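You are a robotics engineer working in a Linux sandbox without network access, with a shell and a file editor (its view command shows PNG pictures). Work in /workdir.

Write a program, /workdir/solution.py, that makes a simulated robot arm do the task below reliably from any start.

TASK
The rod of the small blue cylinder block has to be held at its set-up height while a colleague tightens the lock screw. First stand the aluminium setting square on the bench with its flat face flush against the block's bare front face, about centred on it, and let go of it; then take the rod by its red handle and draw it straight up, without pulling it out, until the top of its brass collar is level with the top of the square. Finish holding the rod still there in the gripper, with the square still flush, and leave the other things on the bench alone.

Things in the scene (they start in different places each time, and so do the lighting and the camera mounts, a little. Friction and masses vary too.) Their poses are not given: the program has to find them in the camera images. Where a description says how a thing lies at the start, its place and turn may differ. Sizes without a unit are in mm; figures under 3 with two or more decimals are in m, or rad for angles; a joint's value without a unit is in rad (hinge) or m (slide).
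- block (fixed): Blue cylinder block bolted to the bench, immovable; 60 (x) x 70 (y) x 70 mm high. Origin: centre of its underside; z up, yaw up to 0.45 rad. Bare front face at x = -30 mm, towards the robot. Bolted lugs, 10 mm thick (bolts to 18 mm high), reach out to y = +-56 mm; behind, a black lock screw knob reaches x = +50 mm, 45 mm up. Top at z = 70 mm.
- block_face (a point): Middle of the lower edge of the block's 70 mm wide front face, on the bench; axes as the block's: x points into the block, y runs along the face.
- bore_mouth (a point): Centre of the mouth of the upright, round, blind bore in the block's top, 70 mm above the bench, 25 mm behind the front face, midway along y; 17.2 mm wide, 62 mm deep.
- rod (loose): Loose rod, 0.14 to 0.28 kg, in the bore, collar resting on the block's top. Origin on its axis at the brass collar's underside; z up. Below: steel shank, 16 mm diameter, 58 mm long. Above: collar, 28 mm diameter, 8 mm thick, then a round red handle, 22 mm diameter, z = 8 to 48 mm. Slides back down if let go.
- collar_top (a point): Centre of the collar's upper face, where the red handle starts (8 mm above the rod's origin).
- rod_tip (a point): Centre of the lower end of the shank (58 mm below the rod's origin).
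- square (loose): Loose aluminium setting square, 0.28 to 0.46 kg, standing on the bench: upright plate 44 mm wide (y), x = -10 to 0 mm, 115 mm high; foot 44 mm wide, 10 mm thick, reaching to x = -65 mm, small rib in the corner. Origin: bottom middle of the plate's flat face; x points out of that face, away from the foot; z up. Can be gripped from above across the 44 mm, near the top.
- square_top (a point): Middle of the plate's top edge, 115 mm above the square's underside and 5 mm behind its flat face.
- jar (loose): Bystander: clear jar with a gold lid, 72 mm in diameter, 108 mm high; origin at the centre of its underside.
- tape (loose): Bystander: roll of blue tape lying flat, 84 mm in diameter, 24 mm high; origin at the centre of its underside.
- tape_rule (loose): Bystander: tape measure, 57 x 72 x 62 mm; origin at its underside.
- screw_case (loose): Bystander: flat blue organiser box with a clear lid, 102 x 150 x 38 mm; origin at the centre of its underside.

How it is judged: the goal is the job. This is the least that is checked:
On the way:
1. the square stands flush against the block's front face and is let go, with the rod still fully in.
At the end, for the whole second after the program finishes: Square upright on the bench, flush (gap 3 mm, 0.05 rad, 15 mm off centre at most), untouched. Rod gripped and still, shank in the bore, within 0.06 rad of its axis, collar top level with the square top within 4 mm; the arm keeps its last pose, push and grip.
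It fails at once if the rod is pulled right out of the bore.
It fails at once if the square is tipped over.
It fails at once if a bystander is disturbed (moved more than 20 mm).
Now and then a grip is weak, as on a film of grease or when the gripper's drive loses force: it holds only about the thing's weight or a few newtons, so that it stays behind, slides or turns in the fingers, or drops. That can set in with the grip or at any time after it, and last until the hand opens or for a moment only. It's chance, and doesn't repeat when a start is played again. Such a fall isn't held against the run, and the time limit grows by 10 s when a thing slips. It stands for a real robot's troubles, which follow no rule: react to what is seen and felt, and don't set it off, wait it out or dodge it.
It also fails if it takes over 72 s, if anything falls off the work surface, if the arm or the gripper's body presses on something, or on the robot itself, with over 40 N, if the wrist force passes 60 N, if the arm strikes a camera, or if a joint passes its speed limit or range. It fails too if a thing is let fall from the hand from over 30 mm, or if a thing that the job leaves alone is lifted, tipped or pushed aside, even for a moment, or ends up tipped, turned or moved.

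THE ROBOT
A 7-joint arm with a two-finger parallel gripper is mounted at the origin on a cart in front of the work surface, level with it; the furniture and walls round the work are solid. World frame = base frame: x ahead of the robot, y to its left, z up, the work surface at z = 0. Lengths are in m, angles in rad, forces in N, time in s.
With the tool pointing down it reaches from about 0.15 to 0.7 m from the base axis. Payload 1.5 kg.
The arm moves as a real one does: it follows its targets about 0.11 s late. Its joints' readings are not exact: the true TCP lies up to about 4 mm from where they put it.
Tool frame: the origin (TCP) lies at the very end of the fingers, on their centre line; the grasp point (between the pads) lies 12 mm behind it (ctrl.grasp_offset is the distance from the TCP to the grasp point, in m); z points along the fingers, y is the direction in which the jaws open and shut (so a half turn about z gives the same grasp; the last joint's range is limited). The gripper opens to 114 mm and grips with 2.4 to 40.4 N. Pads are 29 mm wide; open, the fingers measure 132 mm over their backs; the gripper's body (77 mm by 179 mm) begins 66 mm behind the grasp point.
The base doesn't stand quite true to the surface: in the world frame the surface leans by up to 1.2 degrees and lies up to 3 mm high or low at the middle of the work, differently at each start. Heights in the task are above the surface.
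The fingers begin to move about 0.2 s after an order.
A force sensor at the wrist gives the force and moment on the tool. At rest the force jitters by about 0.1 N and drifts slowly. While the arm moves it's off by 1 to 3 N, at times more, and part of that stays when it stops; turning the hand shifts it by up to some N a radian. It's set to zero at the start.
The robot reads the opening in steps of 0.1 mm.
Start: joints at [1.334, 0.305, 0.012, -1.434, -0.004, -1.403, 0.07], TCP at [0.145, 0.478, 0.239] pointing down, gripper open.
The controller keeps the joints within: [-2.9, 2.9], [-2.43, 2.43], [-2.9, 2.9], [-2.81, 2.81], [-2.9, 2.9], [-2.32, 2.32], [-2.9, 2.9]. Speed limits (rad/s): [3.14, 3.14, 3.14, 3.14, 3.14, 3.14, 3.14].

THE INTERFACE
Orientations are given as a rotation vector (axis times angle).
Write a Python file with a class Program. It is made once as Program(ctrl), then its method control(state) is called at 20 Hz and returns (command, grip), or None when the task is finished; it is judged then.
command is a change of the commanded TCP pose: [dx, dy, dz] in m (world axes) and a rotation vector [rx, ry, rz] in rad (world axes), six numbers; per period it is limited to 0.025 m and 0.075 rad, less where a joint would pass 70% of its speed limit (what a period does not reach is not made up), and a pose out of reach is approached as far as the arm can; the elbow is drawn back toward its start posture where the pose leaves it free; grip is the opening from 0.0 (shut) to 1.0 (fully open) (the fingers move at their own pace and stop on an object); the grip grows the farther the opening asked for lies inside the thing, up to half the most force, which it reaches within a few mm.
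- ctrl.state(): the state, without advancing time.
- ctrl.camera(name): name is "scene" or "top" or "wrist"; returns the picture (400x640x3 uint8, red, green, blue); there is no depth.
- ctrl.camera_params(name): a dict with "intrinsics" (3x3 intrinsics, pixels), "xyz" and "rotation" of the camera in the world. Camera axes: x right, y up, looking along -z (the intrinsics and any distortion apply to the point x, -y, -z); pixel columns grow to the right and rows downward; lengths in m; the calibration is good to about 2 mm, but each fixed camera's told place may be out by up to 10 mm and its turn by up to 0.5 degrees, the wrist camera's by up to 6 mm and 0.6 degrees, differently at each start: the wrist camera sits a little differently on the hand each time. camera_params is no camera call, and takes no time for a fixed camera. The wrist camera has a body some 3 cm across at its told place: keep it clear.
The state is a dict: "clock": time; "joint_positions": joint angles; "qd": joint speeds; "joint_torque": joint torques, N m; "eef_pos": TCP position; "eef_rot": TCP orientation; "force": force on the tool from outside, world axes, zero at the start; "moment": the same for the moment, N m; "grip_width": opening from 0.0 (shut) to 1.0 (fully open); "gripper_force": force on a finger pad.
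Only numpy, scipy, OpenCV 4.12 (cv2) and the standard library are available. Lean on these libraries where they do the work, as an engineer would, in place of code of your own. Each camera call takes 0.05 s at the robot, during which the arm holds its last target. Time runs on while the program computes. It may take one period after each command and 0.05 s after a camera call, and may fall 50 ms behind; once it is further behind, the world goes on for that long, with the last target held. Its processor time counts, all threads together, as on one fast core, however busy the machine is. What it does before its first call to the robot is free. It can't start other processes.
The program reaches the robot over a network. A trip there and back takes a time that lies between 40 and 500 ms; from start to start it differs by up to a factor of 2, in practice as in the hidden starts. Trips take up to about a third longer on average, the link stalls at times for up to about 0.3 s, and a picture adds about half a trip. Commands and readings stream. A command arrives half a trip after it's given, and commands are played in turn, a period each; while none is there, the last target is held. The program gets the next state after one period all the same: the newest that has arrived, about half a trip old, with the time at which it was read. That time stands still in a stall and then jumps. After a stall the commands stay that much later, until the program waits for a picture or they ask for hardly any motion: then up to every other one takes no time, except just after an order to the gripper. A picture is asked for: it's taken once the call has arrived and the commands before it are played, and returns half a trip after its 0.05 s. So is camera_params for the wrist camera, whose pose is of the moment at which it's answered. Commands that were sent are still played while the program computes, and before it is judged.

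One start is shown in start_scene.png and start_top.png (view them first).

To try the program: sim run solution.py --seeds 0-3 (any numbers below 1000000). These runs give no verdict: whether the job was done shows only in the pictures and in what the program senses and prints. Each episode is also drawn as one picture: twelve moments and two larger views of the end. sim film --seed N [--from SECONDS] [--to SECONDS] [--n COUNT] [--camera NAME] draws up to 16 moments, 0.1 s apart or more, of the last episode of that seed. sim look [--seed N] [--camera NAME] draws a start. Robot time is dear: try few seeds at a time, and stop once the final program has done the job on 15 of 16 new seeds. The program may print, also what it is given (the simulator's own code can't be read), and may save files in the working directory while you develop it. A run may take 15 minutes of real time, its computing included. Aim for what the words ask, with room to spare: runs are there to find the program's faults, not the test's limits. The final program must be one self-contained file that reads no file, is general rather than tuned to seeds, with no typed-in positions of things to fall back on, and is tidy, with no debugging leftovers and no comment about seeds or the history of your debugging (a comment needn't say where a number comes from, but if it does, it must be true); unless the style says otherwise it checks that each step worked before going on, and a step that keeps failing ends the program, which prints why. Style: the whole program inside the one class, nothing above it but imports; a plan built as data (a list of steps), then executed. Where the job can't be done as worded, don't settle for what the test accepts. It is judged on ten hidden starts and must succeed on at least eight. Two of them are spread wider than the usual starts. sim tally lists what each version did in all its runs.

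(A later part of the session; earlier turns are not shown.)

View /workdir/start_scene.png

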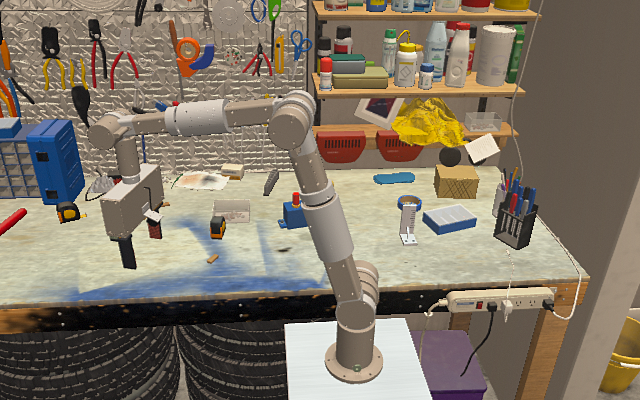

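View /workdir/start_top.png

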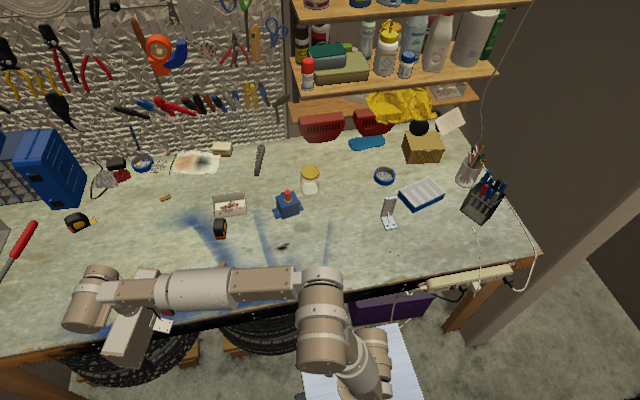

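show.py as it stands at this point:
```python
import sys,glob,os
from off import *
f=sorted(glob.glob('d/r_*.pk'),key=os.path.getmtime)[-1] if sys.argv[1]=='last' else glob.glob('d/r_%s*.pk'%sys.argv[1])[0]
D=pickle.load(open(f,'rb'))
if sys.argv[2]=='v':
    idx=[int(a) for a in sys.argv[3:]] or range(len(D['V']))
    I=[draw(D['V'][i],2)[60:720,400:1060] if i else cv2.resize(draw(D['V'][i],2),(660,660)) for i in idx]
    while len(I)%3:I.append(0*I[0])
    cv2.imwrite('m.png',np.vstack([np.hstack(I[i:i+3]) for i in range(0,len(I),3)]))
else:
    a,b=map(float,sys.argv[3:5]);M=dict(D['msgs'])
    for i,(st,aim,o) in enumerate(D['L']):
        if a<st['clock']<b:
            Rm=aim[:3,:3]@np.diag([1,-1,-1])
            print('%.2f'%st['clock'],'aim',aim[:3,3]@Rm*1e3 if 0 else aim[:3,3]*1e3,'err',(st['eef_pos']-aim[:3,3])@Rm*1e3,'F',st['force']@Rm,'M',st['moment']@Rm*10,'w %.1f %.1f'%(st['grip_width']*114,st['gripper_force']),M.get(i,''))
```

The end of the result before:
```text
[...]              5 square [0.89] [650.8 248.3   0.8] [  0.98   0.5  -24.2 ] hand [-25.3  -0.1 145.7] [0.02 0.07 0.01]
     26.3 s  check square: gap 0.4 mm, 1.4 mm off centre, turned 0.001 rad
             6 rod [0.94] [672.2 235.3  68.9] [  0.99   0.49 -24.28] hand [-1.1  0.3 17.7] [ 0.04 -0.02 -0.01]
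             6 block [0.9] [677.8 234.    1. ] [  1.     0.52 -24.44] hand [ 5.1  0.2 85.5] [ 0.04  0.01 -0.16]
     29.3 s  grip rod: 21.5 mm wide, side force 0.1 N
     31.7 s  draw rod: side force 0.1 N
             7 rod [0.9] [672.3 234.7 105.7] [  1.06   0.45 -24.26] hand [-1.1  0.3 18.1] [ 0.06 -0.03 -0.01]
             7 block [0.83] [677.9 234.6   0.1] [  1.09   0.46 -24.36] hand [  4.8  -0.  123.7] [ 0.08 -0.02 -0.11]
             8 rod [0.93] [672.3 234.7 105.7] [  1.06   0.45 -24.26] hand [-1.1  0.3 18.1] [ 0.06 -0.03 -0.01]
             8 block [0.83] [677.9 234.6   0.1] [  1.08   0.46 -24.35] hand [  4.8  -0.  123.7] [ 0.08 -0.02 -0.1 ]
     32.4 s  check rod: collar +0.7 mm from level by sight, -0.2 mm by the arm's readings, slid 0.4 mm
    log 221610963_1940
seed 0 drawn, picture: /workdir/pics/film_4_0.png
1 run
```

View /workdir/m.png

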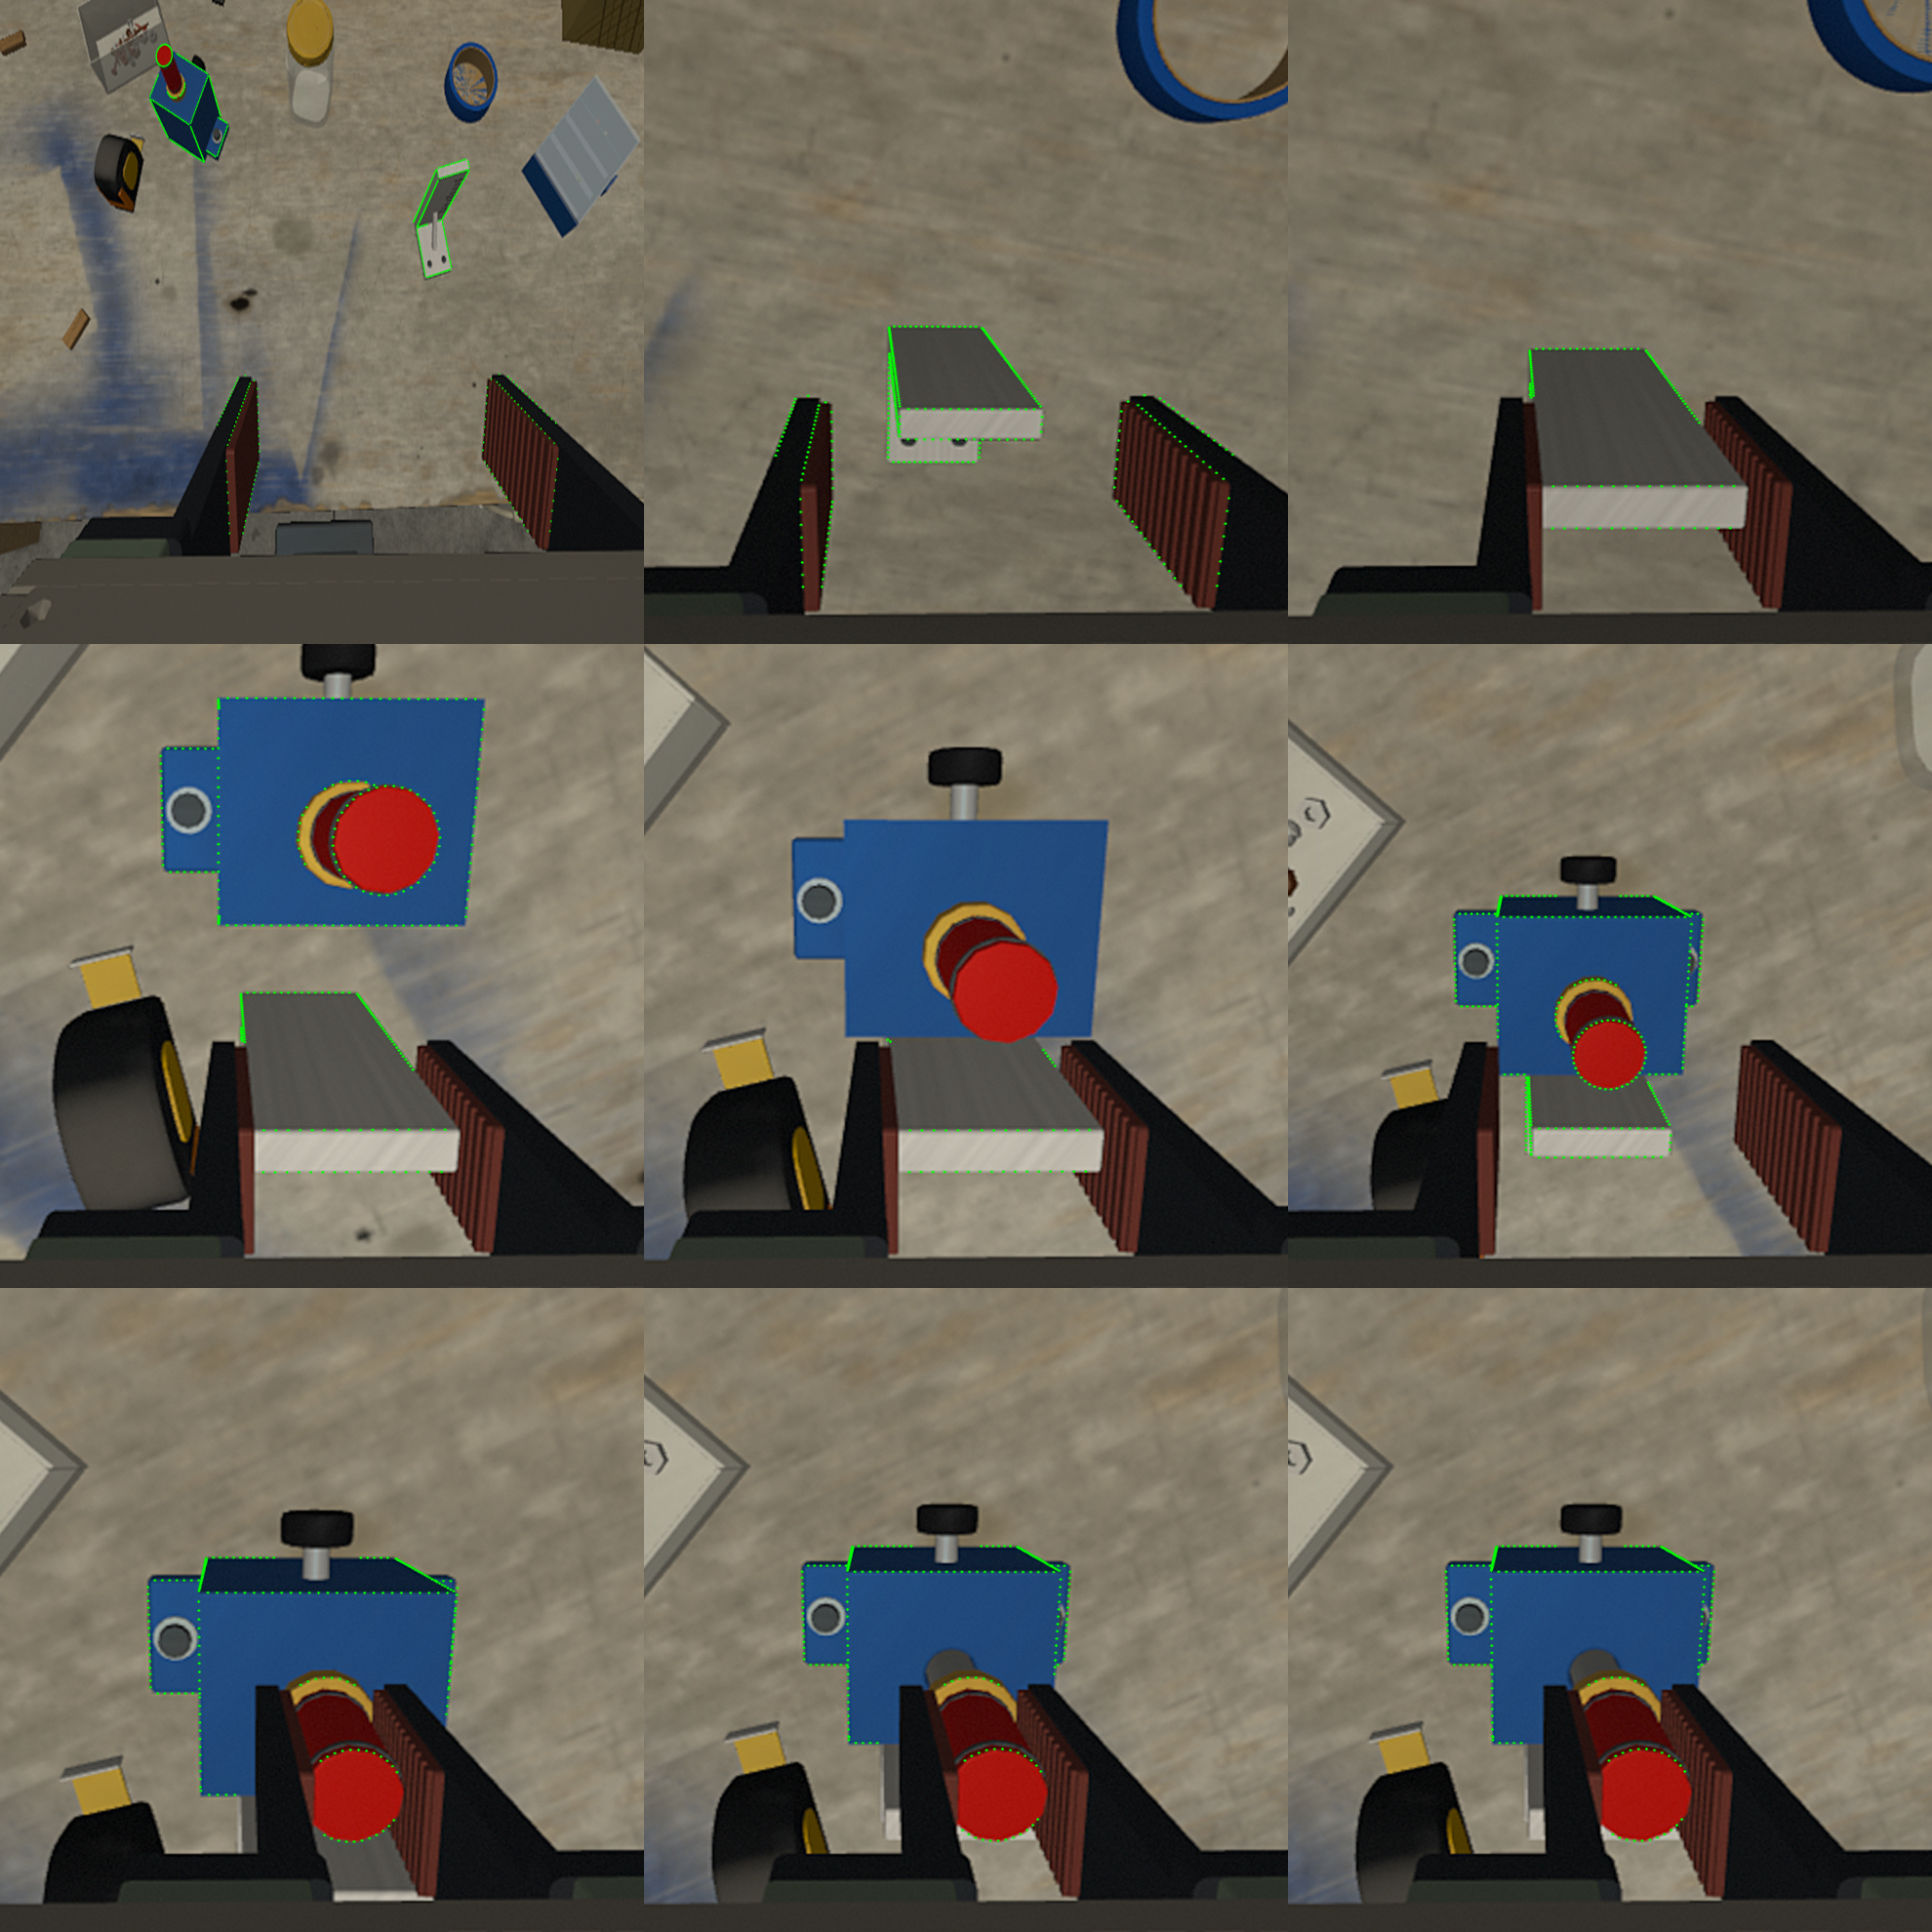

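View /workdir/pics/film_4_0.png

```bash
cd /workdir; python3 show.py last l 20 25 | awk 'NR%2'; echo; python3 show.py last l 26 33 | awk 'NR%2'
```

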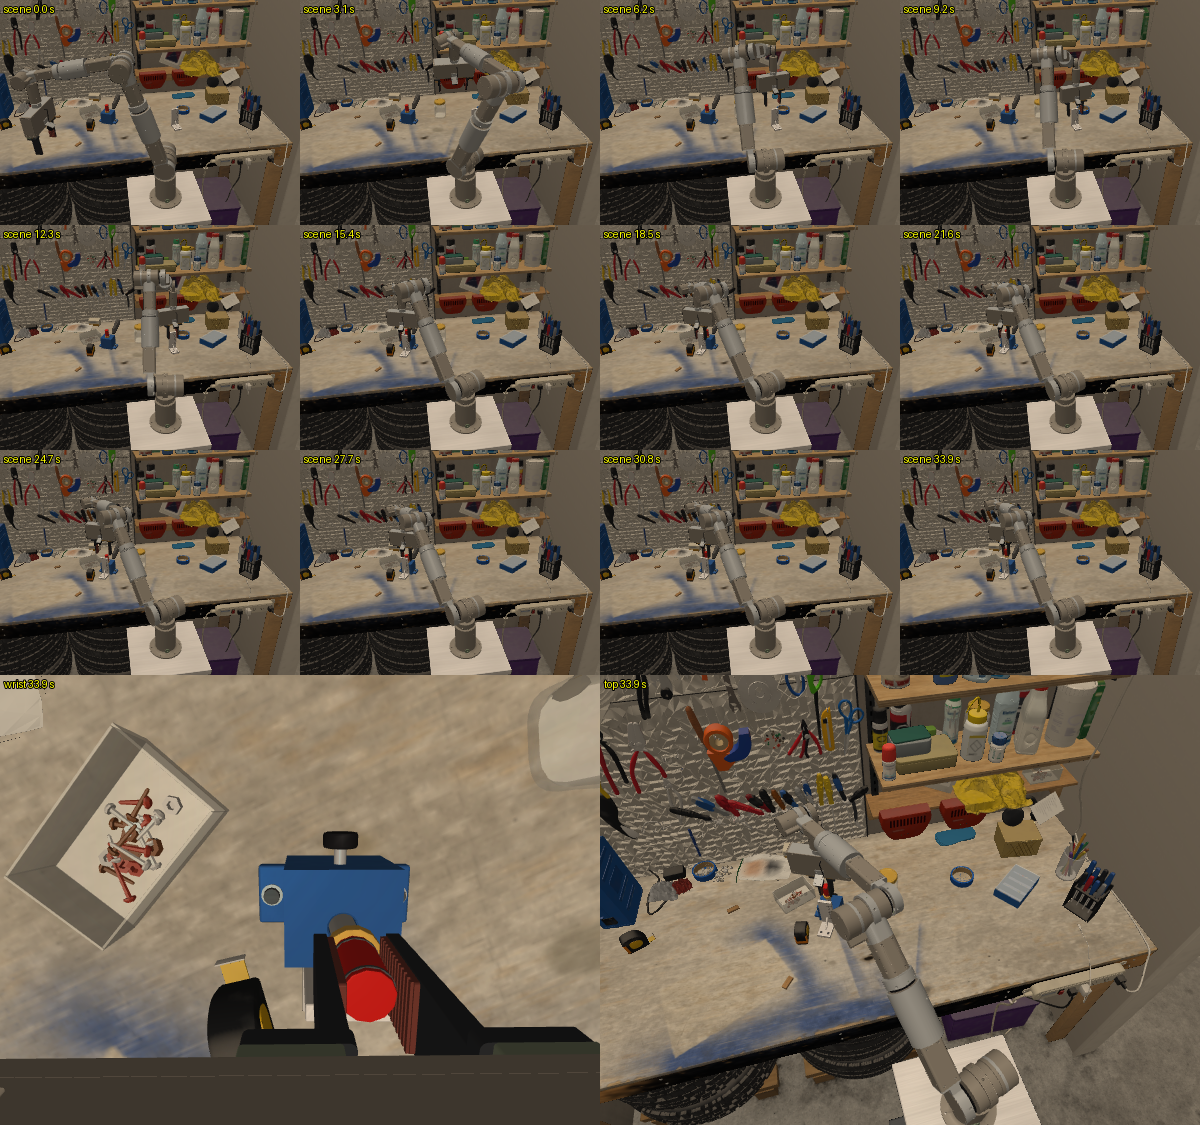

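```text
20.24 aim [642.96 249.25  90.3 ] err [-0.1   0.21  0.05] F [ 1.66 -1.15 -3.65] M [-0.62 -1.11 -0.21] w 43.8 20.2 
20.31 aim [644.1  248.76  88.83] err [-1.31  0.2   1.52] F [ 1.67 -1.01 -3.74] M [-0.61 -1.08 -0.22] w 43.8 20.2 
20.42 aim [644.41 248.63  88.46] err [-1.63  0.17  1.88] F [ 1.74 -1.1  -3.69] M [-0.55 -1.12 -0.16] w 43.8 20.2 
20.52 aim [644.56 248.57  88.36] err [-1.68  0.13  1.97] F [ 1.83 -1.2  -3.71] M [-0.59 -1.2  -0.16] w 43.8 20.2 
20.62 aim [644.87 248.43  88.04] err [-1.58  0.13  1.71] F [ 2.04 -0.89 -3.91] M [-0.29 -1.1  -0.22] w 43.8 20.2 
20.72 aim [645.5  248.16  87.15] err [-1.61 -0.35  1.62] F [ 1.8  -1.41 -4.21] M [-0.72 -1.07 -0.22] w 43.8 20.2 
20.83 aim [645.95 247.97  86.67] err [-1.64 -0.16  1.83] F [ 1.72 -1.16 -3.56] M [-0.5  -1.07 -0.21] w 43.8 20.2 
20.93 aim [646.17 247.87  86.47] err [-1.62  0.06  1.87] F [ 1.66 -1.28 -3.83] M [-0.59 -1.   -0.16] w 43.8 20.2 
21.04 aim [646.46 247.75  85.88] err [-1.54  0.12  1.65] F [ 1.35 -1.2  -3.71] M [-0.48 -0.42 -0.17] w 43.8 20.2 
21.14 aim [646.56 247.72  85.15] err [-1.55 -0.23  1.62] F [ 1.39 -0.89 -3.72] M [-0.39 -0.36 -0.24] w 43.8 20.2 
21.23 aim [646.65 247.68  84.74] err [-1.61 -0.67  1.79] F [ 1.79 -1.01 -3.66] M [-0.35 -0.38 -0.28] w 43.8 20.2 
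21.32 aim [646.67 247.68  84.47] err [-1.58 -0.77  1.72] F [ 0.96 -1.36 -3.58] M [-0.88  0.7  -0.38] w 43.8 20.2 
21.44 aim [646.29 247.86  83.94] err [-1.12  0.03  1.61] F [ 0.12 -1.32 -3.38] M [-0.94  2.18 -0.53] w 43.8 20.2 
21.51 aim [645.86 248.06  83.54] err [-0.64  0.4   1.75] F [-0.31 -1.27 -3.75] M [-1.22  3.05 -0.58] w 43.8 20.2 
21.64 aim [645.56 248.21  83.17] err [-0.27  0.83  1.81] F [-0.96 -1.39 -3.69] M [-1.68  4.76 -0.71] w 43.8 20.2 
21.74 aim [645.19 248.37  82.98] err [0.17 1.31 1.92] F [-1.68 -1.71 -3.8 ] M [-2.09  6.45 -0.84] w 43.8 20.2 
21.84 aim [644.87 248.52  82.76] err [0.52 1.9  1.6 ] F [-1.58 -0.91 -2.88] M [-1.01  6.87 -0.95] w 43.8 20.2 
21.91 aim [644.79 248.57  82.52] err [0.59 1.92 1.2 ] F [-1.59 -0.9  -2.73] M [-0.37  6.45 -0.83] w 43.8 20.2 
22.03 aim [644.79 248.58  81.52] err [0.54 1.32 1.01] F [-1.35 -0.65 -3.15] M [ 0.21  5.55 -0.8 ] w 43.8 20.2 
22.12 aim [645.  248.5  80.8] err [0.31 0.86 1.2 ] F [-0.77 -0.77 -2.72] M [ 0.65  5.1  -0.78] w 43.8 20.2 
22.15 aim [645.28 248.35  81.97] err [0.   0.85 0.  ] F [-1.13 -0.72 -1.11] M [ 0.78  5.29 -0.73] w 43.8 20.2 
22.15 aim [645.28 248.35  81.97] err [0.   0.85 0.  ] F [-1.13 -0.72 -1.11] M [ 0.78  5.29 -0.73] w 43.8 20.2 
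22.44 aim [645.28 248.35  81.97] err [ 0.03  0.76 -0.09] F [-1.4  -0.66  2.95] M [ 1.12  5.99 -0.69] w 43.8 20.2 
22.53 aim [645.28 248.35  81.97] err [ 0.03  0.73 -0.1 ] F [-1.3  -0.57  3.49] M [ 1.52  5.98 -0.62] w 43.8 20.2 
22.63 aim [645.28 248.35  81.97] err [ 0.03  0.71 -0.11] F [-1.52 -0.65  4.05] M [ 1.54  6.35 -0.66] w 43.8 20.2 
22.74 aim [645.28 248.35  81.97] err [ 0.02  0.69 -0.11] F [-1.35 -0.4   3.66] M [ 2.23  6.02 -0.71] w 43.8 20.2 
22.83 aim [645.28 248.35  81.97] err [ 0.02  0.68 -0.1 ] F [-1.01  0.07  3.46] M [ 3.16  5.37 -0.63] w 43.8 20.2 
22.93 aim [645.28 248.35  81.97] err [ 3.73 -0.9  -0.07] F [ 0.91 -0.5   0.42] M [-0.61 -0.95 -0.28] w 49.9 0.0 
23.04 aim [645.28 248.35  81.97] err [ 4.49 -3.6  -0.13] F [ 1.61 -1.68  0.26] M [-0.7  -0.78 -0.19] w 61.4 0.0 
23.12 aim [645.28 248.34  82.52] err [ 3.78 -4.89 -0.88] F [ 1.39 -1.47 -0.04] M [-0.82 -0.44 -0.22] w 70.5 0.0 
23.23 aim [645.28 248.27  86.8 ] err [ 3.88 -3.48 -5.14] F [ 1.39 -1.19 -0.09] M [-0.62 -0.76 -0.3 ] w 73.5 0.0 
23.33 aim [645.29 248.12  94.78] err [  2.53  -1.69 -13.15] F [ 1.81 -0.99  0.1 ] M [-0.67 -0.91 -0.25] w 73.9 0.0 
23.44 aim [645.29 247.93 105.39] err [ -0.03   0.62 -23.81] F [ 1.6  -0.99  0.13] M [-0.71 -0.88 -0.22] w 74.1 0.0 
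23.53 aim [645.3  247.73 117.18] err [ -1.27   1.53 -35.6 ] F [ 2.08 -0.27 -0.32] M [-0.07 -1.14 -0.21] w 74.1 0.0 
23.64 aim [645.31 247.52 128.57] err [ -3.24  -0.74 -43.66] F [ 1.39 -1.23 -1.08] M [-0.81 -0.96 -0.18] w 74.1 0.0 
23.73 aim [645.31 247.35 138.03] err [ -3.13   0.63 -45.22] F [ 1.64 -1.23  0.11] M [-0.58 -0.73 -0.15] w 74.1 0.0 
23.81 aim [645.32 247.24 144.26] err [ -1.31   2.09 -42.97] F [ 3.09 -0.03 -0.61] M [-0.07 -1.17 -0.22] w 74.1 0.0 
23.93 aim [645.32 247.2  146.44] err [ -0.99   0.93 -30.85] F [ 2.6  -1.64 -0.21] M [-0.65 -0.71 -0.17] w 74.1 0.0 
24.02 aim [645.32 247.2  146.44] err [ -0.36   0.66 -19.14] F [ 1.   -0.68 -0.41] M [-0.58 -0.86 -0.21] w 74.1 0.0 
24.06 aim [645.81 246.98 146.43] err [ -0.76   0.58 -15.6 ] F [ 1.29 -0.92 -0.64] M [-0.71 -0.77 -0.17] w 74.1 0.0 let go of square: done
24.59 aim [649.52 245.26 146.4 ] err [-4.69  0.06  0.06] F [ 1.93 -1.18  0.27] M [-0.61 -0.74 -0.25] w 74.1 0.0 
24.70 aim [655.96 242.28 146.34] err [-11.77   0.16   0.1 ] F [ 1.77 -1.26 -0.01] M [-0.6  -0.78 -0.21] w 74.1 0.0 
24.80 aim [663.4  238.83 146.28] err [-19.64   0.39   0.78] F [ 1.31 -1.31 -0.14] M [-0.63 -0.66 -0.18] w 74.1 0.0 
24.89 aim [669.84 235.85 146.22] err [-24.8    0.22   3.95] F [ 1.37 -0.82  0.26] M [-0.49 -0.44 -0.16] w 73.1 0.0 

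26.40 aim [674.03 233.93 144.72] err [-0.64  1.09  1.52] F [ 2.06 -1.36  0.18] M [-0.53 -0.83 -0.22] w 62.0 0.0 
26.49 aim [673.99 234.01 140.49] err [-0.65  1.13  5.75] F [ 1.77 -1.13  0.3 ] M [-0.66 -0.83 -0.17] w 62.0 0.0 
26.57 aim [673.93 234.13 133.89] err [-0.49  1.04 12.37] F [ 1.91 -1.43  0.15] M [-0.72 -0.77 -0.12] w 62.0 0.0 
26.68 aim [673.85 234.28 125.58] err [-0.46  1.3  20.66] F [ 1.41 -1.19  0.14] M [-0.67 -0.71 -0.16] w 62.0 0.0 
26.80 aim [673.76 234.45 116.37] err [ 0.42  2.08 27.15] F [ 1.36 -1.5   0.69] M [-0.49 -0.82 -0.22] w 57.5 0.0 
26.90 aim [673.67 234.61 107.15] err [ 0.27  1.95 29.46] F [ 1.31 -1.19 -0.18] M [-0.7  -0.81 -0.16] w 47.0 0.0 
26.92 aim [673.6  234.76  98.84] err [ 0.23  1.91 36.43] F [ 1.5  -0.74  0.  ] M [-0.69 -0.77 -0.24] w 45.5 0.0 
26.92 aim [673.53 234.88  92.25] err [ 0.28  1.94 43.02] F [ 1.5  -0.74  0.  ] M [-0.69 -0.77 -0.24] w 45.5 0.0 
27.19 aim [673.49 234.96  88.01] err [-0.65  0.92 28.57] F [ 1.47 -1.2   0.16] M [-0.62 -0.63 -0.22] w 42.1 0.0 
27.27 aim [673.48 234.99  86.55] err [-0.14  0.85 29.73] F [ 1.92 -1.04  0.54] M [-0.66 -0.71 -0.17] w 41.9 0.0 
27.39 aim [673.48 234.99  86.55] err [ 0.48  0.76 23.07] F [ 1.7  -1.19 -0.11] M [-0.59 -0.82 -0.22] w 41.9 0.0 
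27.48 aim [673.48 234.99  86.55] err [ 0.08  0.38 14.94] F [ 1.53 -0.91  0.62] M [-0.6  -0.85 -0.1 ] w 41.9 0.0 
27.92 aim [673.48 234.99  86.55] err [0.1  0.13 0.14] F [ 1.81 -1.26  0.15] M [-0.61 -0.8  -0.2 ] w 41.9 0.0 
28.02 aim [673.48 234.99  86.55] err [0.1  0.14 0.12] F [ 1.66 -1.18  0.12] M [-0.67 -0.62 -0.12] w 41.9 0.0 
28.12 aim [673.48 234.99  86.55] err [0.08 0.12 0.1 ] F [ 1.63 -1.25  0.18] M [-0.64 -0.76 -0.17] w 41.9 0.0 
28.21 aim [673.48 234.99  86.55] err [0.06 0.1  0.08] F [ 1.63 -1.12  0.14] M [-0.7  -0.74 -0.2 ] w 41.9 0.0 
28.28 aim [673.48 234.99  86.55] err [0.05 0.09 0.06] F [ 1.56 -1.25  0.2 ] M [-0.65 -0.72 -0.21] w 41.9 0.0 
28.42 aim [673.48 234.99  86.55] err [0.03 0.08 0.04] F [ 1.55 -1.22  0.28] M [-0.67 -0.78 -0.25] w 33.3 0.0 
28.42 aim [673.48 234.99  86.55] err [0.03 0.08 0.04] F [ 1.55 -1.22  0.28] M [-0.67 -0.78 -0.25] w 33.3 0.0 
28.42 aim [673.48 234.99  86.55] err [0.03 0.08 0.04] F [ 1.55 -1.22  0.28] M [-0.67 -0.78 -0.25] w 33.3 0.0 
28.72 aim [673.48 234.99  86.55] err [-0.04 -0.25  0.04] F [ 1.73 -1.24  0.28] M [-0.67 -0.77 -0.18] w 21.5 20.2 
28.81 aim [673.48 234.99  86.55] err [-0.04 -0.26  0.04] F [ 1.71 -1.24  0.32] M [-0.6  -0.82 -0.15] w 21.5 20.2 
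28.92 aim [673.35 234.88  86.55] err [ 0.04 -0.1   0.04] F [ 1.68 -1.33  0.2 ] M [-0.59 -0.7  -0.18] w 21.5 20.2 
29.01 aim [673.34 234.77  86.61] err [ 0.   -0.   -0.03] F [ 1.68 -1.17  0.28] M [-0.64 -0.64 -0.22] w 21.5 20.2 grip rod: 21.5 mm wide, side force 0.1 N
29.43 aim [673.34 234.76  87.14] err [ 0.   -0.01 -0.6 ] F [ 1.37 -1.08  2.45] M [-0.13 -0.17 -0.22] w 21.5 20.2 
29.55 aim [673.34 234.74  88.19] err [ 0.   -0.01 -1.65] F [ 1.37 -1.    2.72] M [-0.11 -0.14 -0.23] w 21.5 20.2 
29.65 aim [673.34 234.71  89.72] err [ 0.   -0.01 -3.18] F [ 1.4  -0.98  2.81] M [-0.17 -0.16 -0.15] w 21.5 20.2 
29.74 aim [673.34 234.67  91.69] err [ 0.   -0.01 -5.16] F [ 1.45 -0.94  2.94] M [-0.16 -0.11 -0.22] w 21.5 20.2 
29.82 aim [673.35 234.63  94.05] err [ 0.   -0.01 -7.51] F [ 1.41 -0.9   2.93] M [-0.04 -0.33 -0.21] w 21.5 20.2 
29.93 aim [673.35 234.57  96.72] err [ -0.    -0.01 -10.18] F [ 1.56 -0.99  2.9 ] M [-0.22 -0.36 -0.24] w 21.5 20.2 
30.02 aim [673.35 234.52  99.63] err [ -0.26  -0.24 -13.03] F [ 2.3  -0.65 -0.54] M [ 0.74 -2.   -0.2 ] w 21.5 20.2 
30.12 aim [673.35 234.46 102.69] err [ -0.64  -0.55 -15.57] F [ 3.24 -0.32 -3.08] M [ 2.1  -4.04 -0.21] w 21.5 20.2 
30.15 aim [673.36 234.4  105.83] err [ -0.63  -0.55 -17.9 ] F [ 2.85 -0.28 -2.74] M [ 2.13 -3.94 -0.1 ] w 21.5 20.2 
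30.35 aim [673.36 234.34 108.94] err [ -0.59  -0.46 -13.7 ] F [ 2.83 -0.28 -3.36] M [ 1.27 -2.79 -0.24] w 21.5 20.2 
30.43 aim [673.36 234.28 111.94] err [ -0.53  -0.44 -14.41] F [ 2.52 -0.74 -2.84] M [ 0.64 -2.06 -0.25] w 21.5 20.2 
30.54 aim [673.37 234.23 114.74] err [ -0.56  -0.41 -15.26] F [ 2.46 -0.87 -2.91] M [ 0.58 -2.15 -0.15] w 21.5 20.2 
30.64 aim [673.37 234.18 117.26] err [ -0.52  -0.35 -14.38] F [ 1.77 -1.26 -2.97] M [-0.03 -1.52 -0.17] w 21.5 20.2 
30.74 aim [673.37 234.14 119.44] err [ -0.49  -0.24 -12.95] F [ 1.24 -0.74 -2.64] M [-0.45 -0.91 -0.24] w 21.5 20.2 
30.85 aim [673.37 234.1  121.19] err [ -0.36  -0.21 -11.18] F [ 1.68 -0.8  -2.58] M [-0.64 -0.84 -0.22] w 21.5 20.2 
30.93 aim [673.37 234.08 122.48] err [-0.21 -0.11 -9.95] F [ 1.78 -1.45 -2.26] M [-0.56 -0.71 -0.14] w 21.5 20.2 
31.04 aim [673.37 234.06 123.27] err [-0.11 -0.03 -7.73] F [ 1.84 -1.18 -2.93] M [-0.68 -0.84 -0.17] w 21.5 20.2 
31.15 aim [673.37 234.06 123.54] err [-0.05  0.02 -5.38] F [ 1.74 -1.16 -2.62] M [-0.57 -0.81 -0.23] w 21.5 20.2 
31.25 aim [673.37 234.06 123.54] err [-0.03  0.05 -3.36] F [ 2.06 -0.91 -3.11] M [-0.66 -0.84 -0.3 ] w 21.5 20.2 
31.35 aim [673.43 234.12 123.54] err [-0.04 -0.01 -1.78] F [ 1.97 -1.18 -2.67] M [-0.66 -0.79 -0.27] w 21.5 20.2 
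31.68 aim [673.39 234.14 123.54] err [-0.   -0.    0.04] F [ 1.82 -1.14 -2.69] M [-0.66 -0.82 -0.23] w 21.5 20.2
```

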